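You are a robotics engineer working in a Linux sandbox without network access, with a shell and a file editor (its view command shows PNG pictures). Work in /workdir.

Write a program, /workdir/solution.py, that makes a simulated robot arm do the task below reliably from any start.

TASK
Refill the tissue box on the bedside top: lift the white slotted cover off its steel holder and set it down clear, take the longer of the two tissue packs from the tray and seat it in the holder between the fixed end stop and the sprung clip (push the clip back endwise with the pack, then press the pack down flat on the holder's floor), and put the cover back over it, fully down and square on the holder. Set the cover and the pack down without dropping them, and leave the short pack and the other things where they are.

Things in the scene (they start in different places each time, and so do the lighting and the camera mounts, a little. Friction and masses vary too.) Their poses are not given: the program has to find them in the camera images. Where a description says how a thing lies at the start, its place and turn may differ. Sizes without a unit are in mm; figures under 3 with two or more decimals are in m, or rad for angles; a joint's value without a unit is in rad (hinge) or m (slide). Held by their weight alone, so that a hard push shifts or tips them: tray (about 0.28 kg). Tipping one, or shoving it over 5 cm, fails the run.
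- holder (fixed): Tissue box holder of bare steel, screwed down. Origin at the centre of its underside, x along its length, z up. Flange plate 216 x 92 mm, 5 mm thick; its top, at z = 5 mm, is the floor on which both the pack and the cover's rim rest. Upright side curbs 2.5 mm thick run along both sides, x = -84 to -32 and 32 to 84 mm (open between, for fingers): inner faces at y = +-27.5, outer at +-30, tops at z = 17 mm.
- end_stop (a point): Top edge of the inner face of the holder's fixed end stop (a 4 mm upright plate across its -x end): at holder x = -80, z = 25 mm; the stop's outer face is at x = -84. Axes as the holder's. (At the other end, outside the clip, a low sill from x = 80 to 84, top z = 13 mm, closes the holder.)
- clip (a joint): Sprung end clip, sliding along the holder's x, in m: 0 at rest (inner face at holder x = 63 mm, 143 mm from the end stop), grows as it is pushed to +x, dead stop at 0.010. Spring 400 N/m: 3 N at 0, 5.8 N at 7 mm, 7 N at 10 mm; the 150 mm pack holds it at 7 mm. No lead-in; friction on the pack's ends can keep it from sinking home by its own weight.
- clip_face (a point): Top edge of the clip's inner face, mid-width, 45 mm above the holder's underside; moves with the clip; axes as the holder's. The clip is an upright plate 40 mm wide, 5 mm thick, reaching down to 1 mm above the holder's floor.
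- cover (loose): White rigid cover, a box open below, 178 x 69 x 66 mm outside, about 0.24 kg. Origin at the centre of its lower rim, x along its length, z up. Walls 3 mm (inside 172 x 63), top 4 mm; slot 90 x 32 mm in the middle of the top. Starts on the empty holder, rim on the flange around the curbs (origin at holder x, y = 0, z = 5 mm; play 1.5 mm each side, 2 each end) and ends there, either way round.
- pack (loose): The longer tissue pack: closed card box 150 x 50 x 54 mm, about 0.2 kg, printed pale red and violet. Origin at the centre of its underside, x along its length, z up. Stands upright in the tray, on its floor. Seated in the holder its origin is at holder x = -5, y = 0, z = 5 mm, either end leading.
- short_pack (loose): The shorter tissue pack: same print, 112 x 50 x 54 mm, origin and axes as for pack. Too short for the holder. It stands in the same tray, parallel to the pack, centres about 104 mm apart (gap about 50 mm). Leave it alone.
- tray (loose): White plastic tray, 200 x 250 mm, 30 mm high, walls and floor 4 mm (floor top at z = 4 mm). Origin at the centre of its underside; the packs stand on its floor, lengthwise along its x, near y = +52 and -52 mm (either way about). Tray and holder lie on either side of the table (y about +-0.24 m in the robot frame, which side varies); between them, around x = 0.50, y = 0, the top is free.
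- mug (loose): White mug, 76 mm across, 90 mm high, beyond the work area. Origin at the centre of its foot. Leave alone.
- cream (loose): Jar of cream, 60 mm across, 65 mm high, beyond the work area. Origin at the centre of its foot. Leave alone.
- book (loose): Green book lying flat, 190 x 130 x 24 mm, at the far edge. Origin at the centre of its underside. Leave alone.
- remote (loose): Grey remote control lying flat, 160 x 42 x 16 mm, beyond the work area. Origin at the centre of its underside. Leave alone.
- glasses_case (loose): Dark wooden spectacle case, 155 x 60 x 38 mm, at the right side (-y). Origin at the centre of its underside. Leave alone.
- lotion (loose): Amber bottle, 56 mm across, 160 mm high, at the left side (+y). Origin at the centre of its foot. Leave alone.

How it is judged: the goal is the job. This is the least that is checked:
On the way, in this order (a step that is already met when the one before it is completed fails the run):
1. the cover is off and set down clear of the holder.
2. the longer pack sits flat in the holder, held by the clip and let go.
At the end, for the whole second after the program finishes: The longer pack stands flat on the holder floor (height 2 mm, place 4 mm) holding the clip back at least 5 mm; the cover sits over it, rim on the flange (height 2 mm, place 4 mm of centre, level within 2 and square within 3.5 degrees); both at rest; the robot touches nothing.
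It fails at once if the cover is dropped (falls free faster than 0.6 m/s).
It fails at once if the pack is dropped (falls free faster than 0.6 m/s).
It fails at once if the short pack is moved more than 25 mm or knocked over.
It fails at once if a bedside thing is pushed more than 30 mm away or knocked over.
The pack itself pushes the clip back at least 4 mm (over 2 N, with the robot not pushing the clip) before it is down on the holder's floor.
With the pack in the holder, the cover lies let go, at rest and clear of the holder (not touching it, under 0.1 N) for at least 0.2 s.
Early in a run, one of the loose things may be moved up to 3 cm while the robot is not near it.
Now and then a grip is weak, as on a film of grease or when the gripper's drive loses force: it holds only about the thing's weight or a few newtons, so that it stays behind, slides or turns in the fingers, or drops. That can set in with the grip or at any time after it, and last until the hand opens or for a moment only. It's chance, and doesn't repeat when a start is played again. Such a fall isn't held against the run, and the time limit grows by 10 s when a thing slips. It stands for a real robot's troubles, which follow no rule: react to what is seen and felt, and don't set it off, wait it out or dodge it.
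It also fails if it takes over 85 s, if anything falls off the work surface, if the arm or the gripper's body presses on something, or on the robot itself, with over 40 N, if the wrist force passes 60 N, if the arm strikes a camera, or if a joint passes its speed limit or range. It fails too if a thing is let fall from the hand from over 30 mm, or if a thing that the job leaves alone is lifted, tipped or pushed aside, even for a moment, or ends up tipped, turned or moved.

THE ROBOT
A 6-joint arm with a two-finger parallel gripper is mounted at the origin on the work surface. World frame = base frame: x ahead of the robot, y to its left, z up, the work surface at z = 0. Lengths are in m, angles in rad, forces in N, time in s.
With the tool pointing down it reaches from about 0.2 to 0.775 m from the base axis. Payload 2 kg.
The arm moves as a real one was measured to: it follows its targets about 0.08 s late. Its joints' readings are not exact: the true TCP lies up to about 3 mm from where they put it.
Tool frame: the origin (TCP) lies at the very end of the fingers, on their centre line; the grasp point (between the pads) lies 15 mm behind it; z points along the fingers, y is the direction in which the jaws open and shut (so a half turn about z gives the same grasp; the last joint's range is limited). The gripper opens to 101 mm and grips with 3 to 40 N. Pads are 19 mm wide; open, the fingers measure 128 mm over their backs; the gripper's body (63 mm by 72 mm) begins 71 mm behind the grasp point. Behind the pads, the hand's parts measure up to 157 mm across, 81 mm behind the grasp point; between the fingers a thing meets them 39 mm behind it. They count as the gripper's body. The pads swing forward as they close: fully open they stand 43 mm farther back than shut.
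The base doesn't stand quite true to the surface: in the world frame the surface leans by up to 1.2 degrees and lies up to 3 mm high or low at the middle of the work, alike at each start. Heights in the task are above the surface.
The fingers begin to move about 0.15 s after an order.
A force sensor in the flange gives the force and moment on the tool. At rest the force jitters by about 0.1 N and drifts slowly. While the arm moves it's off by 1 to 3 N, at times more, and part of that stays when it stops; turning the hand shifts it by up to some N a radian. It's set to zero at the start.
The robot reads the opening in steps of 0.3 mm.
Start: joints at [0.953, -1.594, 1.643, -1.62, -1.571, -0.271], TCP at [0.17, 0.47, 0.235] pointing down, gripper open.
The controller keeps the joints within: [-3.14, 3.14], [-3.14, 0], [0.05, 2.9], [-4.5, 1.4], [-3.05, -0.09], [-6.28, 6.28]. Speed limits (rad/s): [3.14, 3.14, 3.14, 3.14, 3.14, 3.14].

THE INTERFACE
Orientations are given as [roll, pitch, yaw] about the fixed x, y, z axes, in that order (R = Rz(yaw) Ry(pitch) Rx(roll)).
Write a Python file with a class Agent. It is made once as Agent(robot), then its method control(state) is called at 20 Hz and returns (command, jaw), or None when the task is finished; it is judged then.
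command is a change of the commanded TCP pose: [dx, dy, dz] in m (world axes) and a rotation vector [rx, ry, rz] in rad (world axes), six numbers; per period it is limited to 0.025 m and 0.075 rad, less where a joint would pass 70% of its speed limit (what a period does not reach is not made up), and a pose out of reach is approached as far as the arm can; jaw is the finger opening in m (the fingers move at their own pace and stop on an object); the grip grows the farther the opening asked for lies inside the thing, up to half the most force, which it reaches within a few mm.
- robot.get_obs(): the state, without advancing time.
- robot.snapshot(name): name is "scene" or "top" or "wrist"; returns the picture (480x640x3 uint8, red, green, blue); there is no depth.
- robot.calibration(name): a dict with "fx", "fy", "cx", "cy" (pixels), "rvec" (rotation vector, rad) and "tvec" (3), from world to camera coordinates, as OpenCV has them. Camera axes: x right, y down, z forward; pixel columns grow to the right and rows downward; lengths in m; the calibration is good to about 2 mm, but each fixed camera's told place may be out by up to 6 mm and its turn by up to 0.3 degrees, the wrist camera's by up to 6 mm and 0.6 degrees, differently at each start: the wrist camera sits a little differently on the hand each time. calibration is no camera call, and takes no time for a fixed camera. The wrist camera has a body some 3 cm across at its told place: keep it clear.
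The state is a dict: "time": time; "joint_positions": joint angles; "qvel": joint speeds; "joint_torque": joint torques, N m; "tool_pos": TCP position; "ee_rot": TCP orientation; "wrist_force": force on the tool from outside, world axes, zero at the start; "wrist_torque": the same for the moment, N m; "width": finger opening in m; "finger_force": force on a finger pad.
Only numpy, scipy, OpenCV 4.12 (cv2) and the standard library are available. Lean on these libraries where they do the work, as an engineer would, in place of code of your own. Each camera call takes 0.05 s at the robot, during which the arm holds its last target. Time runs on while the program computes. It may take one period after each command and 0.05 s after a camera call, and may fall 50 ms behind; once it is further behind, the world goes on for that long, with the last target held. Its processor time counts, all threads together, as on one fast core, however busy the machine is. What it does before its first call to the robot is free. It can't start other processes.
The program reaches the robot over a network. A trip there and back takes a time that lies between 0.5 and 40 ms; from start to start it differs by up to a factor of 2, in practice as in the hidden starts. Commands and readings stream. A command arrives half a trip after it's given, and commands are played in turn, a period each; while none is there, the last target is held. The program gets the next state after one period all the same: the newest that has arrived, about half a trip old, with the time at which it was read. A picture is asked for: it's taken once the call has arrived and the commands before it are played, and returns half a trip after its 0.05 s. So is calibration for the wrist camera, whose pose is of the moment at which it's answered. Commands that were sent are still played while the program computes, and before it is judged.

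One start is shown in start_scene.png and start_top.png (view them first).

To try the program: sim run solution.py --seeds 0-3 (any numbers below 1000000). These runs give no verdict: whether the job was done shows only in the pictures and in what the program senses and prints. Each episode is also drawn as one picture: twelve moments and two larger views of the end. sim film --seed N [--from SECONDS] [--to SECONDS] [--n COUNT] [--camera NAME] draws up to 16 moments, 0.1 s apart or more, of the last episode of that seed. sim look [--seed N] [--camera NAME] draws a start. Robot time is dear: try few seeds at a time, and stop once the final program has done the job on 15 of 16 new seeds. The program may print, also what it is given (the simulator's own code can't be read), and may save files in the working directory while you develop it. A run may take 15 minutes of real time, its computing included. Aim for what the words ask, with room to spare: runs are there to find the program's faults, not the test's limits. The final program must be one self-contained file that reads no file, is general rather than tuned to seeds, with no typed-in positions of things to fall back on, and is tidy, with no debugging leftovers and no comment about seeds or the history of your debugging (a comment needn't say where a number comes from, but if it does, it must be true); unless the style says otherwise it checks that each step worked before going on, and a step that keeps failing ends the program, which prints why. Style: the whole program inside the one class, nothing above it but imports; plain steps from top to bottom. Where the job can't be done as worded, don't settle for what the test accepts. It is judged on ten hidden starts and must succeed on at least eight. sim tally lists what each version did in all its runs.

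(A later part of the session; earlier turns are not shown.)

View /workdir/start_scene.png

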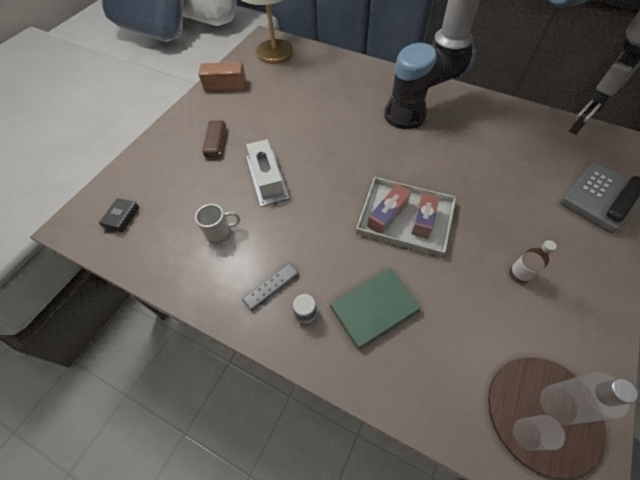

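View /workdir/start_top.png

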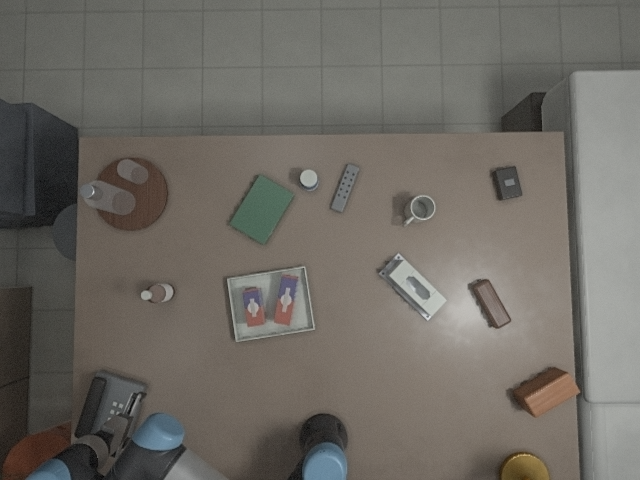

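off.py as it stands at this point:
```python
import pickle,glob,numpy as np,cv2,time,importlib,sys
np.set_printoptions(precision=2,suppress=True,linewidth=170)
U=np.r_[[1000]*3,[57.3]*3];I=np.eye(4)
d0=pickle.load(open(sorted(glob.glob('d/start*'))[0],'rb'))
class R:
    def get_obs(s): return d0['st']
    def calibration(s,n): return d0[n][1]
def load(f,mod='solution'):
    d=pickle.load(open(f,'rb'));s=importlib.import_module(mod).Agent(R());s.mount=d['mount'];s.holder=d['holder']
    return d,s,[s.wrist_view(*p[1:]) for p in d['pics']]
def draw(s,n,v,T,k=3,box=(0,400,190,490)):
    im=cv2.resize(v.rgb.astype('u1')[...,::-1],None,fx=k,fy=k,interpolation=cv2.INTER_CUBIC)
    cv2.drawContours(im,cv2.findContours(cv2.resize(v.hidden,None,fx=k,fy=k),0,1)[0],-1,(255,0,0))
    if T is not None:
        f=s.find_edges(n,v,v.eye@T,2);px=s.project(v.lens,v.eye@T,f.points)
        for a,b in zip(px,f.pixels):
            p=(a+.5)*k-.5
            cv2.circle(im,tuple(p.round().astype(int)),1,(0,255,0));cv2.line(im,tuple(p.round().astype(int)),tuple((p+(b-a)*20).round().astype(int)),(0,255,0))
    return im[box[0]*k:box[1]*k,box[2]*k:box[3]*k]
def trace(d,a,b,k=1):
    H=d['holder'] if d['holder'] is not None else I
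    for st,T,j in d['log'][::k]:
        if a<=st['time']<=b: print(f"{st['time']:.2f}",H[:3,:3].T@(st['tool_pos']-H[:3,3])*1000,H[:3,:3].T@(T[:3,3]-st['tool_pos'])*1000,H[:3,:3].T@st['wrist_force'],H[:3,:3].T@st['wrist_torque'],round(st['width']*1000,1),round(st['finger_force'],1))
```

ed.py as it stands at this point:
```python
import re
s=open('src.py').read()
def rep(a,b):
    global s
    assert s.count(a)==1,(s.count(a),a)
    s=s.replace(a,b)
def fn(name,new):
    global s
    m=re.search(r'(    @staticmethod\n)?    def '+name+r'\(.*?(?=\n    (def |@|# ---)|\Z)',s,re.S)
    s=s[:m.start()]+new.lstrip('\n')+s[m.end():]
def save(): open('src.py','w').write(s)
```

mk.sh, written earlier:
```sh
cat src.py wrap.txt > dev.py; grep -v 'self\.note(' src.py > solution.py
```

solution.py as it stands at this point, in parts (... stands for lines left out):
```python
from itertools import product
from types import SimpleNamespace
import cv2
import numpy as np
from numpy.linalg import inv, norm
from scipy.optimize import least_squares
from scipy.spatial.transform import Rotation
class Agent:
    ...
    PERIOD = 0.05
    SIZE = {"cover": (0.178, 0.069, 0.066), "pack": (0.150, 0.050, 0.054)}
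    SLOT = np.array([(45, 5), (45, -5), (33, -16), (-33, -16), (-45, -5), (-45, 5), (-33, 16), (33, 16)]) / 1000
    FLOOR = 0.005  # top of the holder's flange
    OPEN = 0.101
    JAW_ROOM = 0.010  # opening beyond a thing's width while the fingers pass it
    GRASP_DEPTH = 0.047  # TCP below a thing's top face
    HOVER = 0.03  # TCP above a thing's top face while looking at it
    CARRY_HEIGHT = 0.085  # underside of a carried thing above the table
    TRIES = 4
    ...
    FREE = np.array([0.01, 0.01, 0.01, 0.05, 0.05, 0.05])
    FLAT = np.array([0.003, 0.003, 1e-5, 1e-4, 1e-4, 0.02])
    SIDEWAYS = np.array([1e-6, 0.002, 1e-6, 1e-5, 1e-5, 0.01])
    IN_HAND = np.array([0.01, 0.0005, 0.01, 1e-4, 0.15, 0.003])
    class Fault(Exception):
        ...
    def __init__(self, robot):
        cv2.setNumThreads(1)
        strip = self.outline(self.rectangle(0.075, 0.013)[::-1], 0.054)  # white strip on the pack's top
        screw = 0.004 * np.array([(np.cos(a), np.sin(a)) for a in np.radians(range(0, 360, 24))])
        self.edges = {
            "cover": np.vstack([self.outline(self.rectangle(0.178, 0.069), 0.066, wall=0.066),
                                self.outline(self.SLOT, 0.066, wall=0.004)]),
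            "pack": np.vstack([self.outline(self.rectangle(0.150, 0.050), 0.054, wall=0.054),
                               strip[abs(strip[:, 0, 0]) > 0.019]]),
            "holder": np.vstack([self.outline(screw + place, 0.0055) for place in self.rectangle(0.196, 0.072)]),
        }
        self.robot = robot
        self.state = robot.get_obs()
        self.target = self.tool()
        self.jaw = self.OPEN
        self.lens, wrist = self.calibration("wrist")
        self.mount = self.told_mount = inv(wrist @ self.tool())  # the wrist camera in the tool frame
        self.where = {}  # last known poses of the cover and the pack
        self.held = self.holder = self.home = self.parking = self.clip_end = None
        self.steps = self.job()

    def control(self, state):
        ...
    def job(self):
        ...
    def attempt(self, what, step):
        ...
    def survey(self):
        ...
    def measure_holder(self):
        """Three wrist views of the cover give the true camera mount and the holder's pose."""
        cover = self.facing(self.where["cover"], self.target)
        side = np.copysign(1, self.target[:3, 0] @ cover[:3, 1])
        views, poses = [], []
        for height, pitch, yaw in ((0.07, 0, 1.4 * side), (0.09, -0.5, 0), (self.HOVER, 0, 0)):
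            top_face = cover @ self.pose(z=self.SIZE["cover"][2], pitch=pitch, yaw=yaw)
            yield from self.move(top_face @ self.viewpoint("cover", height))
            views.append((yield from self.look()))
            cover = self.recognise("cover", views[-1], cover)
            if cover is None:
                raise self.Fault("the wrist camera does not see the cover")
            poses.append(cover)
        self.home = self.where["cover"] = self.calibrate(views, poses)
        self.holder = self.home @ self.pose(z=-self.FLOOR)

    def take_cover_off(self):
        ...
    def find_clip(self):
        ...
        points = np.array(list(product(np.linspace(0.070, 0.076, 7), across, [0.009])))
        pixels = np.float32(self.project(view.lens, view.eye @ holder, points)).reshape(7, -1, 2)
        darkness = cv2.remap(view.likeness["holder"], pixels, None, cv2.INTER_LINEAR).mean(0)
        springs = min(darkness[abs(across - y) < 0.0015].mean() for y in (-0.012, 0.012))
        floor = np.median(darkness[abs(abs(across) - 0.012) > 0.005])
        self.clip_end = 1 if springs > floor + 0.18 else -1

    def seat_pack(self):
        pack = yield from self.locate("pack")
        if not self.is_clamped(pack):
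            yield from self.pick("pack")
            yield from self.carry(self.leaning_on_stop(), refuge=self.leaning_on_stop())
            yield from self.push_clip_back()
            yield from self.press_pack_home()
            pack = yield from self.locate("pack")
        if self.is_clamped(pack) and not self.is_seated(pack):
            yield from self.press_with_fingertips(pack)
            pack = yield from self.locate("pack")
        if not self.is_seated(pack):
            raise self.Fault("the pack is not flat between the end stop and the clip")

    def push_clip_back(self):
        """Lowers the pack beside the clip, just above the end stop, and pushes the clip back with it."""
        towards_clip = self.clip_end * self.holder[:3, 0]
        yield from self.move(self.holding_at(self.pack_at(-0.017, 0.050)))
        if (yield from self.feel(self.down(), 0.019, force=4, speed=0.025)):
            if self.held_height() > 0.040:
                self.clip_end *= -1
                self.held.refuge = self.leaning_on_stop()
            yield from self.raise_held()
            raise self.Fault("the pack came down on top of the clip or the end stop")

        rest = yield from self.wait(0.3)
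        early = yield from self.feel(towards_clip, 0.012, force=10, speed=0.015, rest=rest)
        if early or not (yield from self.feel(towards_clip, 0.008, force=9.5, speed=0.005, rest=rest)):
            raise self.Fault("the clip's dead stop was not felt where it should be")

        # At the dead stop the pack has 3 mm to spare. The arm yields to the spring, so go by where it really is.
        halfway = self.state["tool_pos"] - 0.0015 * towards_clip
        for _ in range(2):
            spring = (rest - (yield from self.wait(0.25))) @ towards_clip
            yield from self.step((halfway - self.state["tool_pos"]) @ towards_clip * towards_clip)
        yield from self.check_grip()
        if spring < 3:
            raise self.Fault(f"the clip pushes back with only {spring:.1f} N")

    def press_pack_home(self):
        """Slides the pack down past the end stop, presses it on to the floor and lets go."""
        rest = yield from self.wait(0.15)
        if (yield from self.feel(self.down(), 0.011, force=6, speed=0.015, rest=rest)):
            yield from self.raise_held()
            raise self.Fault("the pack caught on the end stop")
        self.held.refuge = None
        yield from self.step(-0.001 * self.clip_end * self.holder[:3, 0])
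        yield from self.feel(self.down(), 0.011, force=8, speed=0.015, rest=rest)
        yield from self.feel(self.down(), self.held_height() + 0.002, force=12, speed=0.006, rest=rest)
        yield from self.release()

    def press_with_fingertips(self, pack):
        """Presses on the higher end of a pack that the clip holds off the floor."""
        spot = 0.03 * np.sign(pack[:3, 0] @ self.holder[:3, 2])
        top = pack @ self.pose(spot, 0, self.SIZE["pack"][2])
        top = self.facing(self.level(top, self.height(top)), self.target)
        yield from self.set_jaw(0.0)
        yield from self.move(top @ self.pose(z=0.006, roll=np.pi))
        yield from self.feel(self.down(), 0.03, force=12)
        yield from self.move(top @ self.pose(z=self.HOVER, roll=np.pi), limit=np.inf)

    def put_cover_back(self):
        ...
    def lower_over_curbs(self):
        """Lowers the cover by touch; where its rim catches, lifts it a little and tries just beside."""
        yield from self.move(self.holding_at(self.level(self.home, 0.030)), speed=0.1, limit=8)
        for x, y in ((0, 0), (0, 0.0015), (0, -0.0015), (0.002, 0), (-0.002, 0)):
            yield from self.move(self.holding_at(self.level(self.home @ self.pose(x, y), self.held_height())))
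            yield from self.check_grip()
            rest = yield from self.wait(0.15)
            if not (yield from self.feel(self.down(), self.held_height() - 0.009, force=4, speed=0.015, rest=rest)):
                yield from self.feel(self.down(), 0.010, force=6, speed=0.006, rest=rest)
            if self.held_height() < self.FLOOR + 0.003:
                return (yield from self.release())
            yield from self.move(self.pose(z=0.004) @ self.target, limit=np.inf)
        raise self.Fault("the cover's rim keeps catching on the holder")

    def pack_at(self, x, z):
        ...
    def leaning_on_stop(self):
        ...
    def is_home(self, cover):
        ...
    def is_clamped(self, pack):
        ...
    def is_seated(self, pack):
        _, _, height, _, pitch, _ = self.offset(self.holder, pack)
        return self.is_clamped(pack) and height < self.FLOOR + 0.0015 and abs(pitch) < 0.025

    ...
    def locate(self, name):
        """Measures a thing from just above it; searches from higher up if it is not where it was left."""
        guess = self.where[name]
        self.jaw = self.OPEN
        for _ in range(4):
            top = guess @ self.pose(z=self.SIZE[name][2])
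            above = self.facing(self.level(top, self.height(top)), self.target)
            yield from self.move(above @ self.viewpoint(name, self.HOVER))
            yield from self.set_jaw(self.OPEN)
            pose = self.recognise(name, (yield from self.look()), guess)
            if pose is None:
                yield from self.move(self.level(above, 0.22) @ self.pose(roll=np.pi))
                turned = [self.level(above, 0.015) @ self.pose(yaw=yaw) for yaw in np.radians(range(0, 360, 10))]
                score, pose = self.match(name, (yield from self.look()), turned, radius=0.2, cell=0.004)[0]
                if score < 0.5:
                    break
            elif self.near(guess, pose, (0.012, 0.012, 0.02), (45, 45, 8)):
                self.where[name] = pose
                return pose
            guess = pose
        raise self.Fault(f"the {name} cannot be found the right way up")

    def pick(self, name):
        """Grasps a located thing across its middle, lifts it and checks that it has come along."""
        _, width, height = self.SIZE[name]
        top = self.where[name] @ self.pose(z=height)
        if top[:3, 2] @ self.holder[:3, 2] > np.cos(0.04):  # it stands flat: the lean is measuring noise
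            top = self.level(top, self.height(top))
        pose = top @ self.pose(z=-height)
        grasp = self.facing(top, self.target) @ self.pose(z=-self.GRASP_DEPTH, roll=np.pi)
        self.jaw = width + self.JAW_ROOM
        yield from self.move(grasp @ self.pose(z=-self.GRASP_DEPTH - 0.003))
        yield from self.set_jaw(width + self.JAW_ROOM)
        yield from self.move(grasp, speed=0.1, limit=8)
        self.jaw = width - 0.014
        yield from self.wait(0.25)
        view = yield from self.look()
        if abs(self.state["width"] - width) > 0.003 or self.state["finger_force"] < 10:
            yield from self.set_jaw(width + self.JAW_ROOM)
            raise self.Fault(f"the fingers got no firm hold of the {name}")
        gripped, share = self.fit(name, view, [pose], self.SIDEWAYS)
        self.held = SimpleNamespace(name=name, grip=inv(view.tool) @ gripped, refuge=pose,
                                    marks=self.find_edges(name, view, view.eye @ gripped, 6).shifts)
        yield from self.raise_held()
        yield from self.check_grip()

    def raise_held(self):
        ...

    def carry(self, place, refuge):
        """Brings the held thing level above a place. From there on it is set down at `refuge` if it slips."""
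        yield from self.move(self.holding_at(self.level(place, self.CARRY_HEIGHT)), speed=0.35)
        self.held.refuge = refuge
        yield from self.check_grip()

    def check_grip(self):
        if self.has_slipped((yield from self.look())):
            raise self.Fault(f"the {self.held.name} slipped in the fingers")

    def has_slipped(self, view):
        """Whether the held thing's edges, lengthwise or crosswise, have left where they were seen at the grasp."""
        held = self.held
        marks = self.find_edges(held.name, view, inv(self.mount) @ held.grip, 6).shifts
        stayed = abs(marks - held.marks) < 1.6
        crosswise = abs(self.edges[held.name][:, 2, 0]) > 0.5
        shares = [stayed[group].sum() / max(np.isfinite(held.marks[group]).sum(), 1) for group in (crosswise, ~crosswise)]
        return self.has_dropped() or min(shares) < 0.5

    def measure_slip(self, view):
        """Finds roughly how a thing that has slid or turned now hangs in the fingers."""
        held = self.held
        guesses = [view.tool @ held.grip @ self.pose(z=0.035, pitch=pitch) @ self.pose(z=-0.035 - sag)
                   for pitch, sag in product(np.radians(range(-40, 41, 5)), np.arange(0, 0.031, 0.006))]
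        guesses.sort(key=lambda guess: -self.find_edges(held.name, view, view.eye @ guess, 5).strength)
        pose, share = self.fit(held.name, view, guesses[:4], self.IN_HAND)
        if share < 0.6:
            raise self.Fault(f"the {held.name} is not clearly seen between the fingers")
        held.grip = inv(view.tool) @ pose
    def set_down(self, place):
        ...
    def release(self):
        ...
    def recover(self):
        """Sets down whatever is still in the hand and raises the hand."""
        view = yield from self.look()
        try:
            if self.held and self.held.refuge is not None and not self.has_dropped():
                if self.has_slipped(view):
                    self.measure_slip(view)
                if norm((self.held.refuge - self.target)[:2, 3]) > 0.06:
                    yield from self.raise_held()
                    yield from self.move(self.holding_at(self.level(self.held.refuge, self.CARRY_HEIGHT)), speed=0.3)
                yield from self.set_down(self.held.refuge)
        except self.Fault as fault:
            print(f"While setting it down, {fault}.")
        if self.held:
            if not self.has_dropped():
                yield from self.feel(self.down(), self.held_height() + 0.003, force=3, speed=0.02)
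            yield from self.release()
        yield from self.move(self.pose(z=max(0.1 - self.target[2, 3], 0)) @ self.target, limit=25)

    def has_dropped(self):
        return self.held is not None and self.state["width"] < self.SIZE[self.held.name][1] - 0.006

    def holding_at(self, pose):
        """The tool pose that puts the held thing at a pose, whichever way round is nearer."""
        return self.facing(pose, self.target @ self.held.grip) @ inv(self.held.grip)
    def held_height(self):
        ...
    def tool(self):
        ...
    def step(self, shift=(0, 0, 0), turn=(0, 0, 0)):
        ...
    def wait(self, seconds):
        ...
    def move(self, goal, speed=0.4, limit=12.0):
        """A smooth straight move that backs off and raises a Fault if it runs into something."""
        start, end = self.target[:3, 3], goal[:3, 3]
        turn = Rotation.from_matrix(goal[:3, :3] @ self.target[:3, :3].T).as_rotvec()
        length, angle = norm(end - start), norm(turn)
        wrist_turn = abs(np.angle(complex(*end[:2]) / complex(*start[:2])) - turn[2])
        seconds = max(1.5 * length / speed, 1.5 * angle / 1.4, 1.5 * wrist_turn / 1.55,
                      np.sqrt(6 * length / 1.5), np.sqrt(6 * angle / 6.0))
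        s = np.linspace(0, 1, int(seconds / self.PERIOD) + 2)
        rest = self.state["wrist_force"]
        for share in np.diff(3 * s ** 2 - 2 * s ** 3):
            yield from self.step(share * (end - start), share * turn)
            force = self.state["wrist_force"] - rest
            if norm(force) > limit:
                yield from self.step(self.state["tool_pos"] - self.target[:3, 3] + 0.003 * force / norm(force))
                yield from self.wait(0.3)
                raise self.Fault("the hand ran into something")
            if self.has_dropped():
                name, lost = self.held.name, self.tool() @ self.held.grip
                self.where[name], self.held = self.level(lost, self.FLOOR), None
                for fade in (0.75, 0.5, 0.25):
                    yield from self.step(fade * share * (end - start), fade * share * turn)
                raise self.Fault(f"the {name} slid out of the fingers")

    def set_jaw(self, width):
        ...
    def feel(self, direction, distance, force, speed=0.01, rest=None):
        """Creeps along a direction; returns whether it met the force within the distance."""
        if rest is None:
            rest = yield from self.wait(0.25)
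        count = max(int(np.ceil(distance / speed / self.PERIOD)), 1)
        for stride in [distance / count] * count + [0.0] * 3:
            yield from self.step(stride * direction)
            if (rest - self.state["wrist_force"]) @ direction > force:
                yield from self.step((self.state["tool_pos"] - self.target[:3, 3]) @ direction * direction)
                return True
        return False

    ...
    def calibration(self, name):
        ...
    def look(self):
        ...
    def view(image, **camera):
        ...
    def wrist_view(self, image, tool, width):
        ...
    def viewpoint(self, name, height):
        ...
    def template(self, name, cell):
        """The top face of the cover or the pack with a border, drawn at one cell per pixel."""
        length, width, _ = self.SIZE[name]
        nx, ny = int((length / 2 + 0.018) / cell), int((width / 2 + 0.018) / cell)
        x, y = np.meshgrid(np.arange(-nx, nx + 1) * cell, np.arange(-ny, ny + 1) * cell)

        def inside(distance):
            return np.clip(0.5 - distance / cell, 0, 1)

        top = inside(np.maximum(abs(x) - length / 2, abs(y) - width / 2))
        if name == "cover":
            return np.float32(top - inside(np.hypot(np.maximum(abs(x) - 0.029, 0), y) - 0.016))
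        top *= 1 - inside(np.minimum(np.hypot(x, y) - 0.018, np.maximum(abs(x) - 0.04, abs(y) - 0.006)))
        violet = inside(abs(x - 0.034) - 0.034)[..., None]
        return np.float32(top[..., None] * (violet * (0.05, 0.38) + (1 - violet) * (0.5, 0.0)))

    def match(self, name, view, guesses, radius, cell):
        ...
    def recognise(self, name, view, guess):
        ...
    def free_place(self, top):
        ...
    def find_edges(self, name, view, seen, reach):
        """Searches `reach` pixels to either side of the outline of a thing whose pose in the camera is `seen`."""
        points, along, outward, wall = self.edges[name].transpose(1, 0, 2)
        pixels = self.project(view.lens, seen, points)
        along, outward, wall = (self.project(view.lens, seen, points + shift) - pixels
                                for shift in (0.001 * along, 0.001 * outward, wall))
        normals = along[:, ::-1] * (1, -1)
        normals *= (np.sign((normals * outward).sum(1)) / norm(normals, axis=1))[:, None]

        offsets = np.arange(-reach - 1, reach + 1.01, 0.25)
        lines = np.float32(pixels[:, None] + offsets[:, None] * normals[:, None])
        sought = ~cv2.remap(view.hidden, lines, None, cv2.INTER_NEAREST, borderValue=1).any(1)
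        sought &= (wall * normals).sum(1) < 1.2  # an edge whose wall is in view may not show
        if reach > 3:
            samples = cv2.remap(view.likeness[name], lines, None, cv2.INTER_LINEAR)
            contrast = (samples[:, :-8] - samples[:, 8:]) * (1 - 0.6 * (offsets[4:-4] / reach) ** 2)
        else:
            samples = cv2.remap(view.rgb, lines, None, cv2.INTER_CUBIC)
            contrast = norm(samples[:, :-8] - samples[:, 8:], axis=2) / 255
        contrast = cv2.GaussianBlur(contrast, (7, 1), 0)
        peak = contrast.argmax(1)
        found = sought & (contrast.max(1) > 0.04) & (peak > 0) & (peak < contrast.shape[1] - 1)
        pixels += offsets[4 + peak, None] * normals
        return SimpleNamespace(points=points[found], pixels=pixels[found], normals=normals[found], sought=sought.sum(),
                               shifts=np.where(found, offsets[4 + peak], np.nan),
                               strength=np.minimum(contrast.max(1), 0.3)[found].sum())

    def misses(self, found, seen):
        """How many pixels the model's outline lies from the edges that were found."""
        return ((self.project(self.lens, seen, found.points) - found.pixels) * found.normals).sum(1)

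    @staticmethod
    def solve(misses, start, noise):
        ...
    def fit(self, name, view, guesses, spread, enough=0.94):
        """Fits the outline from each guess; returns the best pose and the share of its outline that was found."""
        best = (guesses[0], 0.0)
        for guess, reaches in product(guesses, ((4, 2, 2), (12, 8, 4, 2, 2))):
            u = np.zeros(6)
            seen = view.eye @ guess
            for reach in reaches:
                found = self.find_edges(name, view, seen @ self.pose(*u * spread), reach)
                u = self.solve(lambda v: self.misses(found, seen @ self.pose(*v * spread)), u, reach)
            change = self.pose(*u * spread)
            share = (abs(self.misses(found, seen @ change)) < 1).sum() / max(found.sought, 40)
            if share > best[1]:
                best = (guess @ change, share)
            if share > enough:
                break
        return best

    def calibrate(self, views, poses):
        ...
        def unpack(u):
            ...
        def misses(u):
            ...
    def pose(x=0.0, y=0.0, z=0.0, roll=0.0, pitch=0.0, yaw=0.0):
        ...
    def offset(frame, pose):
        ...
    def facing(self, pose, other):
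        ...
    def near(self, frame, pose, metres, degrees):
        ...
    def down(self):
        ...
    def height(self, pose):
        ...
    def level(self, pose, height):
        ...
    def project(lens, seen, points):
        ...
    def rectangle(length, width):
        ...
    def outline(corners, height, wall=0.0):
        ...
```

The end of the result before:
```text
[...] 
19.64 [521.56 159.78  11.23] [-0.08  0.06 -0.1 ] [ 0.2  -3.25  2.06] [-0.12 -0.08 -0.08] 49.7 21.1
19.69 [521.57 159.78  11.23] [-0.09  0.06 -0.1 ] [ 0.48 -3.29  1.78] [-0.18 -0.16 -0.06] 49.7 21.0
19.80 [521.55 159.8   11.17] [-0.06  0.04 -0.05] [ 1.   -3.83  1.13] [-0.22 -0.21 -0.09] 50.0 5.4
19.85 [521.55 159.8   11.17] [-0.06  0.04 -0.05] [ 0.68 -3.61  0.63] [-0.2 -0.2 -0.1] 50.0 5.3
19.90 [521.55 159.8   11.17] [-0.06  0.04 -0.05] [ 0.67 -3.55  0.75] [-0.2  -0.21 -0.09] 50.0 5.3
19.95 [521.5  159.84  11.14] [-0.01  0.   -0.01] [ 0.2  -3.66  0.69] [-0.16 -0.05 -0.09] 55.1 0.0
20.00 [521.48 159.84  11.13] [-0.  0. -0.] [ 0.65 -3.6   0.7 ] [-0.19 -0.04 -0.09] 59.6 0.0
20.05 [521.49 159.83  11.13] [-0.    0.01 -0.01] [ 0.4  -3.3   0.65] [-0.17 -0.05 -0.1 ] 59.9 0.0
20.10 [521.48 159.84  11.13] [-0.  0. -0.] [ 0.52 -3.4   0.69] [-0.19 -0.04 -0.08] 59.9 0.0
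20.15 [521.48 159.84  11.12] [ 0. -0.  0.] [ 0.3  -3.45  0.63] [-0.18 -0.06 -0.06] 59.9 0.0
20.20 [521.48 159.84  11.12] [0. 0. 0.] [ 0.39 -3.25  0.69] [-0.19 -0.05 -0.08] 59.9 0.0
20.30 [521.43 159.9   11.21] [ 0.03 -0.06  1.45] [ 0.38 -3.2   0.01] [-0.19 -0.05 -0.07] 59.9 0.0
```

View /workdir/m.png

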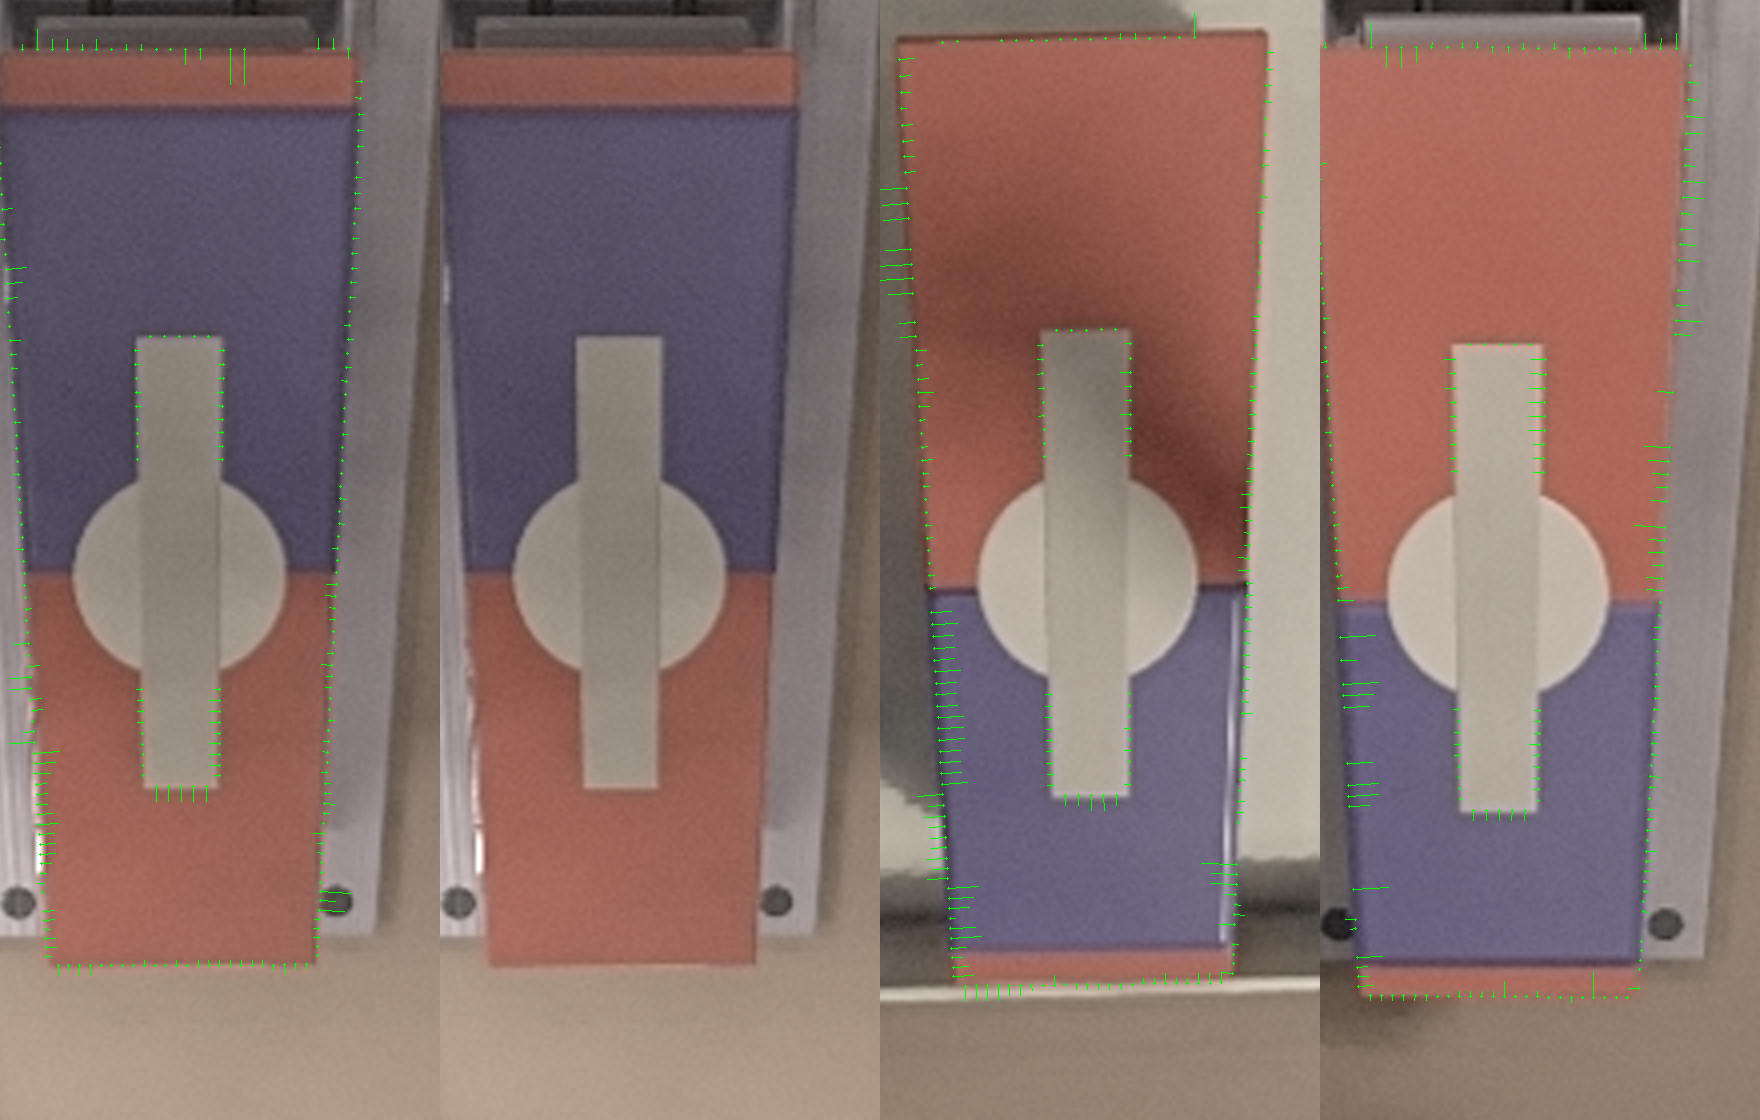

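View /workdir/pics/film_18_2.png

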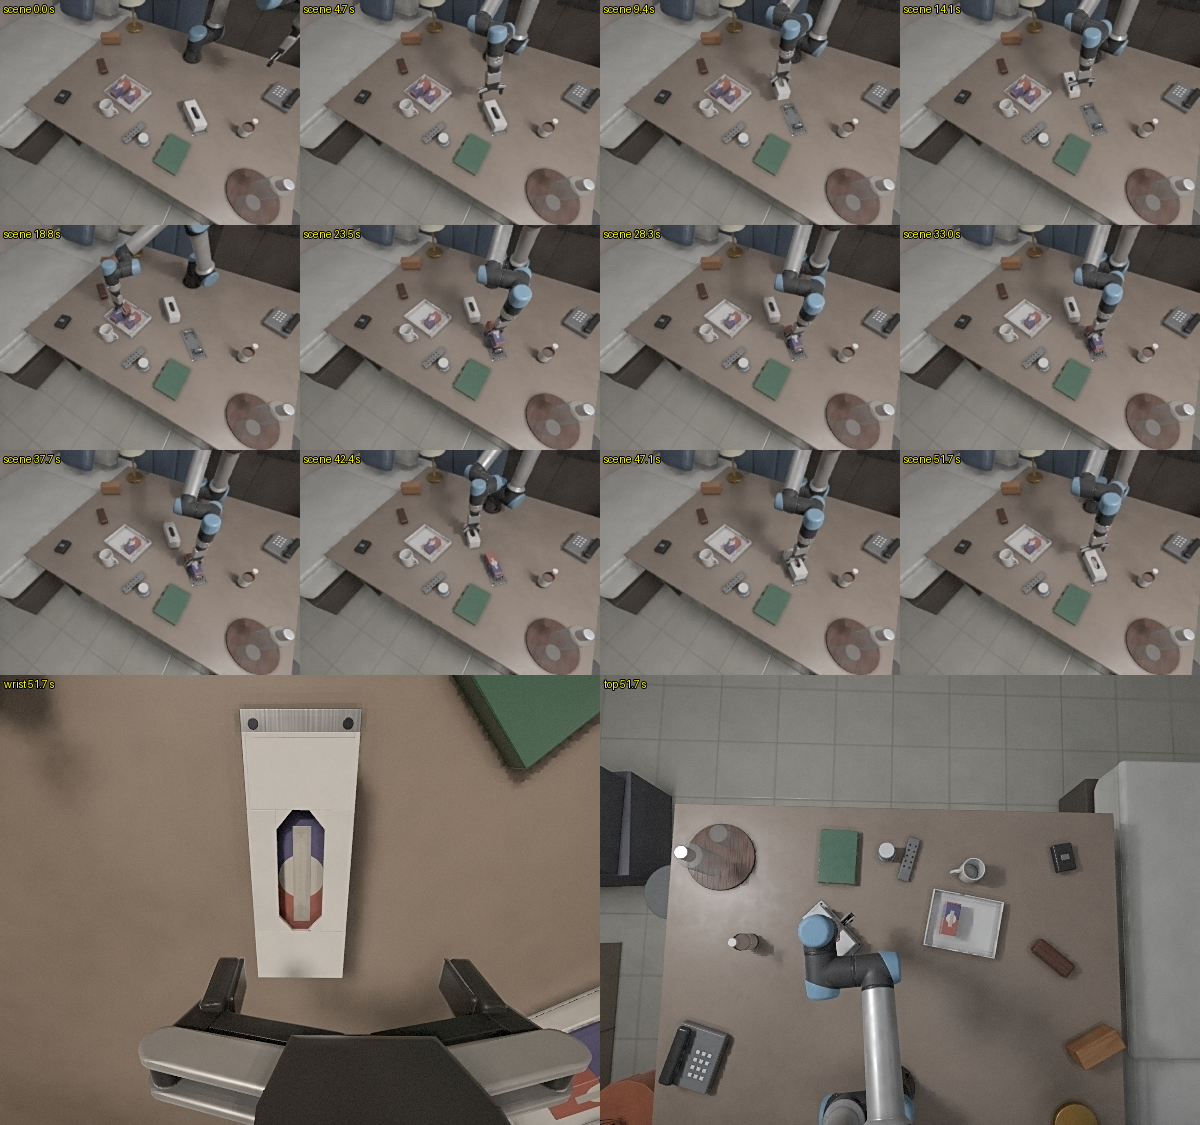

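```bash
cd /workdir; cat > a11.py <<'E'
from off import *
from scipy.optimize import least_squares
F=sorted(glob.glob('d/r_*'))[-4:]
def model(s,cx,rx,ry,sl,sw,sz,k):
    strip=s.outline(s.rectangle(sl,sw)[::-1],sz);strip=strip[abs(strip[:,0,0])>.019]
    a=-np.radians(range(0,360,6));c=s.outline(np.c_[cx+rx*np.cos(a),ry*np.sin(a)],.054);c=c[abs(c[:,0,1])>.008]
    e=np.vstack([s.outline(s.rectangle(.15,.05),.054,.054),strip,c])
    return np.repeat(e,np.where(abs(e[:,2,0])>.5,k,1),0)
D=[]
for f in F:
    d,s,vs=load(f);P=s.pose
    for i,n,g,sp,(T,q) in d['fits']:
        if n=='pack' and sp[0]==.01 and sp[1]==.01:
            D.append((s,vs[i],T));o=s.offset(s.holder,T)
            if abs(o[0]+.005)<.004:
                s.edges['pack']=model(s,0,.0173,.0173,.075,.013,.054,1)
                fo=s.find_edges('pack',vs[i],vs[i].eye@T,2);p0=fo.points
                circ=np.hypot(*p0[:,:2].T)<.018;st=~circ&(abs(p0[:,0])<.04)&(abs(p0[:,1])<.01)
                def res(u):
                    p=p0.copy();p[circ,:2]*=1+u[3:5]/17.3;p[circ,0]+=u[5]/1e3;p[st,:2]*=1+u[6:8]/(37.5,6.5);p[st,0]+=u[8]/1e3;p[~st&~circ,:2]*=1+u[9:11]/(75,25)
                    return ((s.project(s.lens,vs[i].eye@s.holder@P(-.005+u[0]/1e3,u[1]/1e3,.005,yaw=o[5]+u[2]/57),p)-fo.pixels)*fo.normals).sum(1)
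                print(round(o[5]),least_squares(res,np.zeros(11),loss='soft_l1',f_scale=.3).x)
for args in ((0,.0173,.0173,.075,.013,.054,1),(0,.0173,.0173,.075,.013,.054,3),(0,.0175,.0175,.0755,.013,.0543,3)):
    print(args)
    for s,v,T in D[:3]+D[9:]:
        s.edges['pack']=model(s,*args);T,q=s.fit('pack',v,[T],s.FREE);print(round(q,2),s.offset(s.holder,s.facing(T,v.tool))*U)
E
python3 a11.py
```

```text
-3 [ 0.61  0.2   0.01 -0.21 -0.27  0.5  -0.02 -0.1   0.51 -0.22 -0.06]
0 [ 0.53 -0.54 -0.04 -0.21 -0.19 -0.82  0.1  -0.08 -0.85 -0.34  0.1 ]
0 [ 0.14 -1.01 -0.07 -0.16 -0.17 -0.38  0.05 -0.06 -0.44 -0.53  0.1 ]
0 [ 0.41 -1.02 -0.04 -0.14 -0.2  -0.7   0.08 -0.07 -0.71 -0.38  0.12]
0 [ 0.29 -1.24 -0.06 -0.15 -0.16 -0.53  0.11 -0.05 -0.61 -0.5   0.13]
0 [ 0.54 -1.25 -0.07 -0.2  -0.2  -0.8   0.01 -0.08 -0.84 -0.22  0.15]
0 [ 0.35 -1.67 -0.05 -0.2  -0.15 -0.64  0.03 -0.05 -0.69 -0.38  0.21]
0 [ 0.44 -1.69 -0.06 -0.16 -0.17 -0.67  0.08 -0.06 -0.74 -0.28  0.16]
0 [ 0.3  -1.93 -0.08 -0.2  -0.18 -0.54  0.05 -0.03 -0.62 -0.49  0.19]
0 [ 0.37 -0.81  0.04 -0.2  -0.2  -0.51 -0.12 -0.09 -0.49 -0.38 -0.1 ]
3 [ 0.35  0.22 -0.01 -0.18 -0.19  0.3  -0.03 -0.09  0.28 -0.43 -0.13]
(0, 0.0173, 0.0173, 0.075, 0.013, 0.054, 1)
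0.88 [521.11 160.74   4.28   0.08   0.52 -63.33]
0.9 [521.21 160.67   4.42   0.39   0.51 -63.38]
0.91 [-4.54  0.53  4.66  0.37 -0.16  0.22]
0.92 [-3.67 -1.28  5.89  0.44 -1.56 -0.11]
0.93 [-3.63 -1.57  5.89  0.15 -1.42 -0.1 ]
0.91 [-3.88 -1.64  5.52  0.36 -1.43 -0.07]
0.96 [-329.96 -393.57    5.19   -0.92   -1.07  -52.38]
0.95 [-19.78   1.05  15.26   1.6    7.64  -0.  ]
0.86 [-4.28  0.83  5.07  1.82 -0.88  0.  ]
0.82 [515.39 -79.86   4.84   0.13   1.3   73.56]
0.82 [-4.79 -0.67  4.3  -0.98 -0.33 -0.2 ]
(0, 0.0173, 0.0173, 0.075, 0.013, 0.054, 3)
0.87 [521.06 159.31   5.75  -0.57  -0.59 -63.55]
0.87 [521.54 160.31   4.85   0.54   0.03 -63.46]
0.9 [-4.16  0.29  5.06  0.1  -0.57  0.25]
0.92 [-3.69 -1.2   5.8   0.53 -1.55 -0.11]
0.91 [-3.52 -1.64  6.02  0.08 -1.55 -0.1 ]
0.92 [-3.94 -1.58  5.41  0.43 -1.4  -0.09]
0.97 [-329.73 -393.45    5.28   -0.66   -1.12  -52.39]
0.97 [-19.78   0.79  15.44   1.33   7.68   0.  ]
0.89 [-4.17  0.52  5.26  1.52 -0.98  0.04]
0.84 [514.94 -79.22   5.48   0.73   0.82  73.71]
0.87 [-4.71 -0.29  4.33 -0.58 -0.43 -0.21]
(0, 0.0175, 0.0175, 0.0755, 0.013, 0.0543, 3)
0.86 [521.   159.92   4.95  -0.38  -0.11 -63.45]
0.87 [521.56 160.45   4.55   0.61   0.1  -63.45]
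0.86 [-4.44  0.31  4.63  0.11 -0.23  0.2 ]
0.92 [-3.66 -1.25  5.77  0.46 -1.65 -0.13]
0.92 [-3.54 -1.51  5.96  0.21 -1.61 -0.1 ]
0.92 [-3.9  -1.49  5.42  0.53 -1.49 -0.1 ]
0.94 [-329.61 -393.36    5.14   -0.44   -1.13  -52.38]
0.95 [-19.78   1.    15.26   1.51   7.64  -0.01]
0.9 [-4.23  0.72  5.03  1.69 -0.93  0.05]
0.85 [514.63 -79.58   4.84   1.06   1.26  73.6 ]
0.87 [-4.67 -0.48  4.33 -0.72 -0.5  -0.18]
```

```bash
cd /workdir; cat > e2.py <<'E'
from ed import *
fn('seat_pack','''
    def seat_pack(self):
        pack = yield from self.locate("pack")
        pressed = False
        if not self.is_clamped(pack):
            yield from self.pick("pack")
            yield from self.carry(self.leaning_on_stop(), refuge=self.leaning_on_stop())
            yield from self.push_clip_back()
            pressed = yield from self.press_pack_home()
            pack = yield from self.locate("pack")
        if self.is_clamped(pack) and not (pressed and self.is_seated(pack)):
            yield from self.press_with_fingertips(pack)
            pack = yield from self.locate("pack")
        self.note("seated", self.offset(self.pack_at(-0.005, self.FLOOR), self.facing(pack, self.holder)) * U)
        if not self.is_seated(pack):
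            raise self.Fault("the pack is not flat between the end stop and the clip")
''')
rep('''            if self.held_height() > 0.040:
                self.clip_end *= -1
                self.held.refuge = self.leaning_on_stop()
            yield from self.raise_held()
''','''            yield from self.raise_held()
''')
rep('''presses it on to the floor and lets go."""''','''presses it and lets go; returns whether it met the floor level."""''')
rep('''        yield from self.feel(self.down(), self.held_height() + 0.002, force=12, speed=0.006, rest=rest)
        self.note("pressed", self.held_height())
        yield from self.release()
''','''        firm = yield from self.feel(self.down(), self.held_height() + 0.001, force=12, speed=0.006, rest=rest)
        low = self.held_height() < self.FLOOR + 0.002
        slipped = self.has_slipped((yield from self.look()))
        self.note("pressed", self.held_height(), firm, slipped)
        yield from self.release()
        return firm and low and not slipped
''')
rep('height < self.FLOOR + 0.0015 and abs(pitch) < 0.025','height < self.FLOOR + 0.002 and abs(pitch) < 0.045')
rep('''        """Presses on the higher end of a pack that the clip holds off the floor."""
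        spot = 0.03 * np.sign(pack[:3, 0] @ self.holder[:3, 2])
        top = pack @ self.pose(spot, 0, self.SIZE["pack"][2])
''','''        """Presses on the middle of a pack that the clip may be holding off the floor."""
        top = pack @ self.pose(z=self.SIZE["pack"][2])
''')
rep('top @ self.pose(z=0.006, roll=np.pi)','top @ self.pose(z=0.008, roll=np.pi)')
rep('''        yield from self.move(grasp, speed=0.1, limit=8)
''','''        if name == "cover":
            yield from self.move(grasp, speed=0.1, limit=8)
        else:  # on the last stretch a finger could meet the tray's rim; then grasp that much higher
            yield from self.move(grasp @ self.pose(z=-0.011), speed=0.1, limit=8)
            if (yield from self.feel(grasp[:3, 2], 0.011, force=4, speed=0.016)):
                yield from self.move(self.target @ self.pose(z=-0.005), limit=np.inf)
''')
rep('self.state["finger_force"] < 10:','self.grip_is_weak():')
fn('check_grip','''
    def check_grip(self):
        """Raises a Fault if the held thing has slipped, or is held weakly where it can be grasped anew."""
        if self.has_slipped((yield from self.look())):
            raise self.Fault(f"the {self.held.name} slipped in the fingers")
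        if self.grip_is_weak() and self.is_over(self.held.refuge):
            raise self.Fault(f"the grip on the {self.held.name} has gone weak")

    def check_not_dropped(self, shift=np.zeros(3), turn=np.zeros(3)):
        """If the fingers have closed on nothing, brakes from the given speed and raises a Fault."""
        if self.has_dropped():
            name = self.held.name
            self.where[name] = self.level(self.tool() @ self.held.grip, self.FLOOR)
            self.held = None
            for fade in (0.75, 0.5, 0.25):
                yield from self.step(fade * shift * (1, 1, 0) + (0, 0, 0.004), fade * turn)
            raise self.Fault(f"the {name} slid out of the fingers")
''')
rep('''            if self.has_dropped():
                name, lost = self.held.name, self.tool() @ self.held.grip
                self.where[name], self.held = self.level(lost, self.FLOOR), None
                for fade in (0.75, 0.5, 0.25):
                    yield from self.step(fade * share * (end - start), fade * share * turn)
                raise self.Fault(f"the {name} slid out of the fingers")
''','''            yield from self.check_not_dropped(share * (end - start), share * turn)
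''')
rep('''            yield from self.step(stride * direction)
''','''            yield from self.step(stride * direction)
            yield from self.check_not_dropped()
''')
rep('''    def has_dropped(''','''    def grip_is_weak(self):
        return self.state["finger_force"] < 10

    def is_over(self, place):
        return norm((place - self.target)[:2, 3]) < 0.06

    def has_dropped(''')
rep('if norm((self.held.refuge - self.target)[:2, 3]) > 0.06:','if not self.is_over(self.held.refuge):')
rep('''        wrist_turn = abs(np.angle(complex(*end[:2]) / complex(*start[:2])) - turn[2])
        seconds = max(1.5 * length / speed, 1.5 * angle / 1.4, 1.5 * wrist_turn / 1.55,
''','''        x, y, _ = np.linspace(start, end, 11).T
        swing = 10 * np.diff(np.arctan2(y, x))  # turning rate of the first joint, per whole move
        joint_turn = max(abs(swing).max(), abs(swing - turn[2]).max())
        seconds = max(1.5 * length / speed, 1.5 * angle / 1.4, 1.5 * joint_turn / 1.85,
''')
rep('''normals=normals[found], sought=sought.sum(),
''','''normals=normals[found],
                               sought=sought, found=found,
''')
rep('''            share = (abs(self.misses(found, seen @ change)) < 1).sum() / max(found.sought, 40)
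''','''            agrees = found.found.copy()
            agrees[found.found] = abs(self.misses(found, seen @ change)) < 1.25
            share = self.lesser_share(name, agrees, found.sought)
''')
rep('''    def misses(self, found''','''    def lesser_share(self, name, good, counted):
        """The share of good outline points among the lengthwise or the crosswise ones, whichever is less."""
        crosswise = abs(self.edges[name][:, 2, 0]) > 0.5
        return min(good[group].sum() / max(counted[group].sum(), 4) for group in (crosswise, ~crosswise))

    def misses(self, found''')
fn('has_slipped','''
    def has_slipped(self, view):
        """Whether the held thing's edges have left where they were seen at the grasp."""
        held = self.held
        marks = self.find_edges(held.name, view, inv(self.mount) @ held.grip, 6).shifts
        stayed = self.lesser_share(held.name, abs(marks - held.marks) < 1.8, np.isfinite(held.marks))
        self.note("grip", stayed, self.state["finger_force"])
        return self.has_dropped() or stayed < 0.45
''')
rep('''        self.where = {}  #''','''        self.where = {}  #''')
rep('''            if pose is None:
                yield from self.move(self.level''','''            if pose is not None: self.note("moved", self.offset(guess, pose) * U)
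            if pose is None:
                yield from self.move(self.level''')
save()
E
python3 e2.py && sh mk.sh && sed 's/cover = self.facing(self.where\["cover"\], self.target)/cover = self.facing(self.where["cover"], -self.target)/' dev.py > devflip.py && sim run devflip.py --seeds 0-1
```

```text
seed 0: ran (44.54 s, 0.76 s of it while the program computed)
  peaks (forces smoothed over 0.04 s; joint_speed as a share of its limit): {'wrist_N': 17.59, 'joint_speed': 0.64}
  printed:
    [0.1] top cover 0.8607
    [0.1] top pack 0.8862
    [0.1] park 0.0634 0.4059 -0.0501 0.6981
    [2.6] see cover 0.7893 1.0 [ 584.93  163.86    9.57    0.51   -0.66 -143.94]
    [4.4] see cover 0.8936 1.0 [ 585.5   168.29   10.06    0.82    0.93 -143.59]
    [5.4] see cover 0.8521 1.0 [ 583.26  167.1     9.56    1.05   -0.36 -143.99]
    [5.4] cal [ 582.08  164.5     6.88    0.38   -0.51 -143.98] [0.19 0.61] [-3.88 -3.01  1.62  0.09  0.46  0.2 ]
    [5.9] see cover 0.859 0.9881 [ 0.01  0.22  4.98  0.31  0.09 -0.01]
    [5.9] moved [ 0.01  0.22 -0.02  0.31  0.09 -0.01]
    [7.6] gripped 1.0 [ 0.    0.09 -0.    0.    0.    0.15] 26.1847
    [8.7] grip 0.9859 25.8819
    [10.1] grip 1.0 25.8865
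    [13.7] see cover 0.8431 1.0 [268.41  70.18  -2.17   0.33   0.05   3.93]
    [13.7] moved [-0.2   0.33 -0.    0.33  0.05 -0.03]
    [15.0] holder 1.0 [-0.29  0.2   0.    0.    0.   -0.  ]
    [15.0] clip -0.0424
    [16.7] see pack 0.9443 0.913 [234.71 318.87   3.04   0.15  -0.02 150.83]
    [16.7] moved [-6.2  -1.84  4.11 -0.43  0.24 -3.15]
    [19.6] gripped 0.4098 [ 0.    0.09  0.   -0.    0.    0.  ] 22.4232
    [20.7] grip 0.98 22.0828
    [22.6] grip 1.0 22.1176
    [26.4] dead stop [  1.95  -0.    31.     0.     0.   180.01]
    [27.0] spring 7.1716
    [27.2] grip 1.0 22.1005
    [30.4] grip 0.94 22.6262
    [30.4] pressed 0.0044 True False
    [32.0] see pack 0.9369 0.788 [  2.99  -1.44   3.43   1.74  -1.97 179.97]
    [32.0] moved [ 0.47  1.44 -0.95  1.74 -1.97 -0.04]
    [32.0] seated [-2.01 -1.44 -1.57 -1.74  1.97 -0.04]
    [33.7] see cover 0.8457 1.0 [268.71  70.02  -2.15   0.31   0.03   3.94]
    [33.7] moved [ 0.01  0.03  0.02 -0.03 -0.03  0.01]
    [35.4] gripped 1.0 [-0.    0.11 -0.    0.    0.    0.13] 22.8167
    [36.6] grip 1.0 24.6809
    [38.0] grip 1.0 24.6547
    [39.2] grip 1.0 24.6537
    [41.8] lowered 0.0049
    [43.2] see cover 0.7948 0.988 [ 0.06  0.02  4.92  0.31  0.13 -0.21]
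    [43.2] moved [-0.24  0.22  0.02  0.31  0.13 -0.21]
    [43.2] home [-0.24  0.22 -0.08  0.31  0.13 -0.21]
    Done: the pack is seated and the cover is down.
    d/r_1799219201405148522.pk
seed 1: ran (34.6 s, 1.08 s of it while the program computed)
  peaks (forces smoothed over 0.04 s; joint_speed as a share of its limit): {'wrist_N': 7.55, 'joint_speed': 0.44}
  printed:
    [0.1] top cover 0.8697
    [0.1] top pack 0.8904
    [0.1] park 0.0652 0.3481 0.0641 2.4435
    [3.4] see cover 0.8186 1.0 [ 520.09 -174.17   11.27   -0.34   -0.19  -42.61]
    [5.3] see cover 0.833 1.0 [ 524.44 -171.29    9.78   -0.29   -0.37  -42.5 ]
    [6.3] see cover 0.7941 0.9524 [ 524.99 -172.04   10.7    -0.43   -0.68  -42.46]
    [6.3] cal [ 524.03 -175.84    9.36   -0.36   -0.57  -42.46] [-0.17  0.65] [ 3.4  -2.11  0.63  0.09  0.03 -0.  ]
    [6.7] see cover 0.794 0.9167 [ 1.06 -0.46  4.31 -0.42 -0.9   0.01]
    [6.7] moved [ 1.06 -0.46 -0.69 -0.42 -0.9   0.01]
    [8.5] gripped 0.8889 [-0.   -0.17  0.   -0.   -0.   -0.01] 25.9889
    [9.6] grip 0.4 25.6407
    At 9.6 s, could not take the cover off: the cover slipped in the fingers.
    [9.9] grip 0.4 25.6398
    [9.9] slip 0.8889 [ 0.97 -0.02  0.39  0.   -0.44  0.02]
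    [13.6] see cover 0.7935 0.9643 [-0.16 -0.03  4.68 -0.08 -0.32 -0.01]
    [13.6] moved [-0.18 -0.06 -0.31 -0.08 -0.32 -0.03]
    [15.2] gripped 0.8889 [ 0.   -0.16  0.   -0.   -0.    0.02] 25.8508
    [16.3] grip 0.4118 25.4476
    At 16.3 s, could not take the cover off: the cover slipped in the fingers.
    [16.6] grip 0.4118 25.4456
    [16.6] slip 0.8889 [ 1.13 -0.02 -0.25 -0.   -0.66  0.02]
    [20.4] see cover 0.7918 0.9881 [-0.8  -0.07  4.66 -0.16 -0.26 -0.06]
    [20.4] moved [-0.27 -0.13 -0.3  -0.16 -0.26 -0.04]
    [22.1] gripped 1.0 [ 0.   -0.15  0.   -0.   -0.    0.01] 25.8485
    [23.1] grip 0.4375 25.4445
    At 23.1 s, could not take the cover off: the cover slipped in the fingers.
    [23.4] grip 0.4375 25.4447
    [23.4] slip 0.8889 [ 1.19 -0.02 -0.4  -0.   -0.8   0.02]
    [27.2] see cover 0.7912 0.9643 [-1.05 -0.57  4.6  -0.66 -0.41 -0.09]
    [27.2] moved [ 0.05 -0.68  0.13 -0.66 -0.41 -0.03]
    [28.9] gripped 0.973 [ 0.   -0.16  0.   -0.   -0.    0.  ] 25.953
    [30.0] grip 0.4375 25.5786
    At 30.0 s, could not take the cover off: the cover slipped in the fingers.
    [30.3] grip 0.4375 25.5788
    [30.3] slip 0.9444 [ 0.7  -0.    0.22 -0.   -0.36  0.02]
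    Gave up: could not take the cover off: the cover slipped in the fingers.
    d/r_1799219195800219073.pk
seed 0 drawn, picture: /workdir/pics/film_20_0.png
seed 1 drawn, picture: /workdir/pics/film_20_1.png
2 run
```

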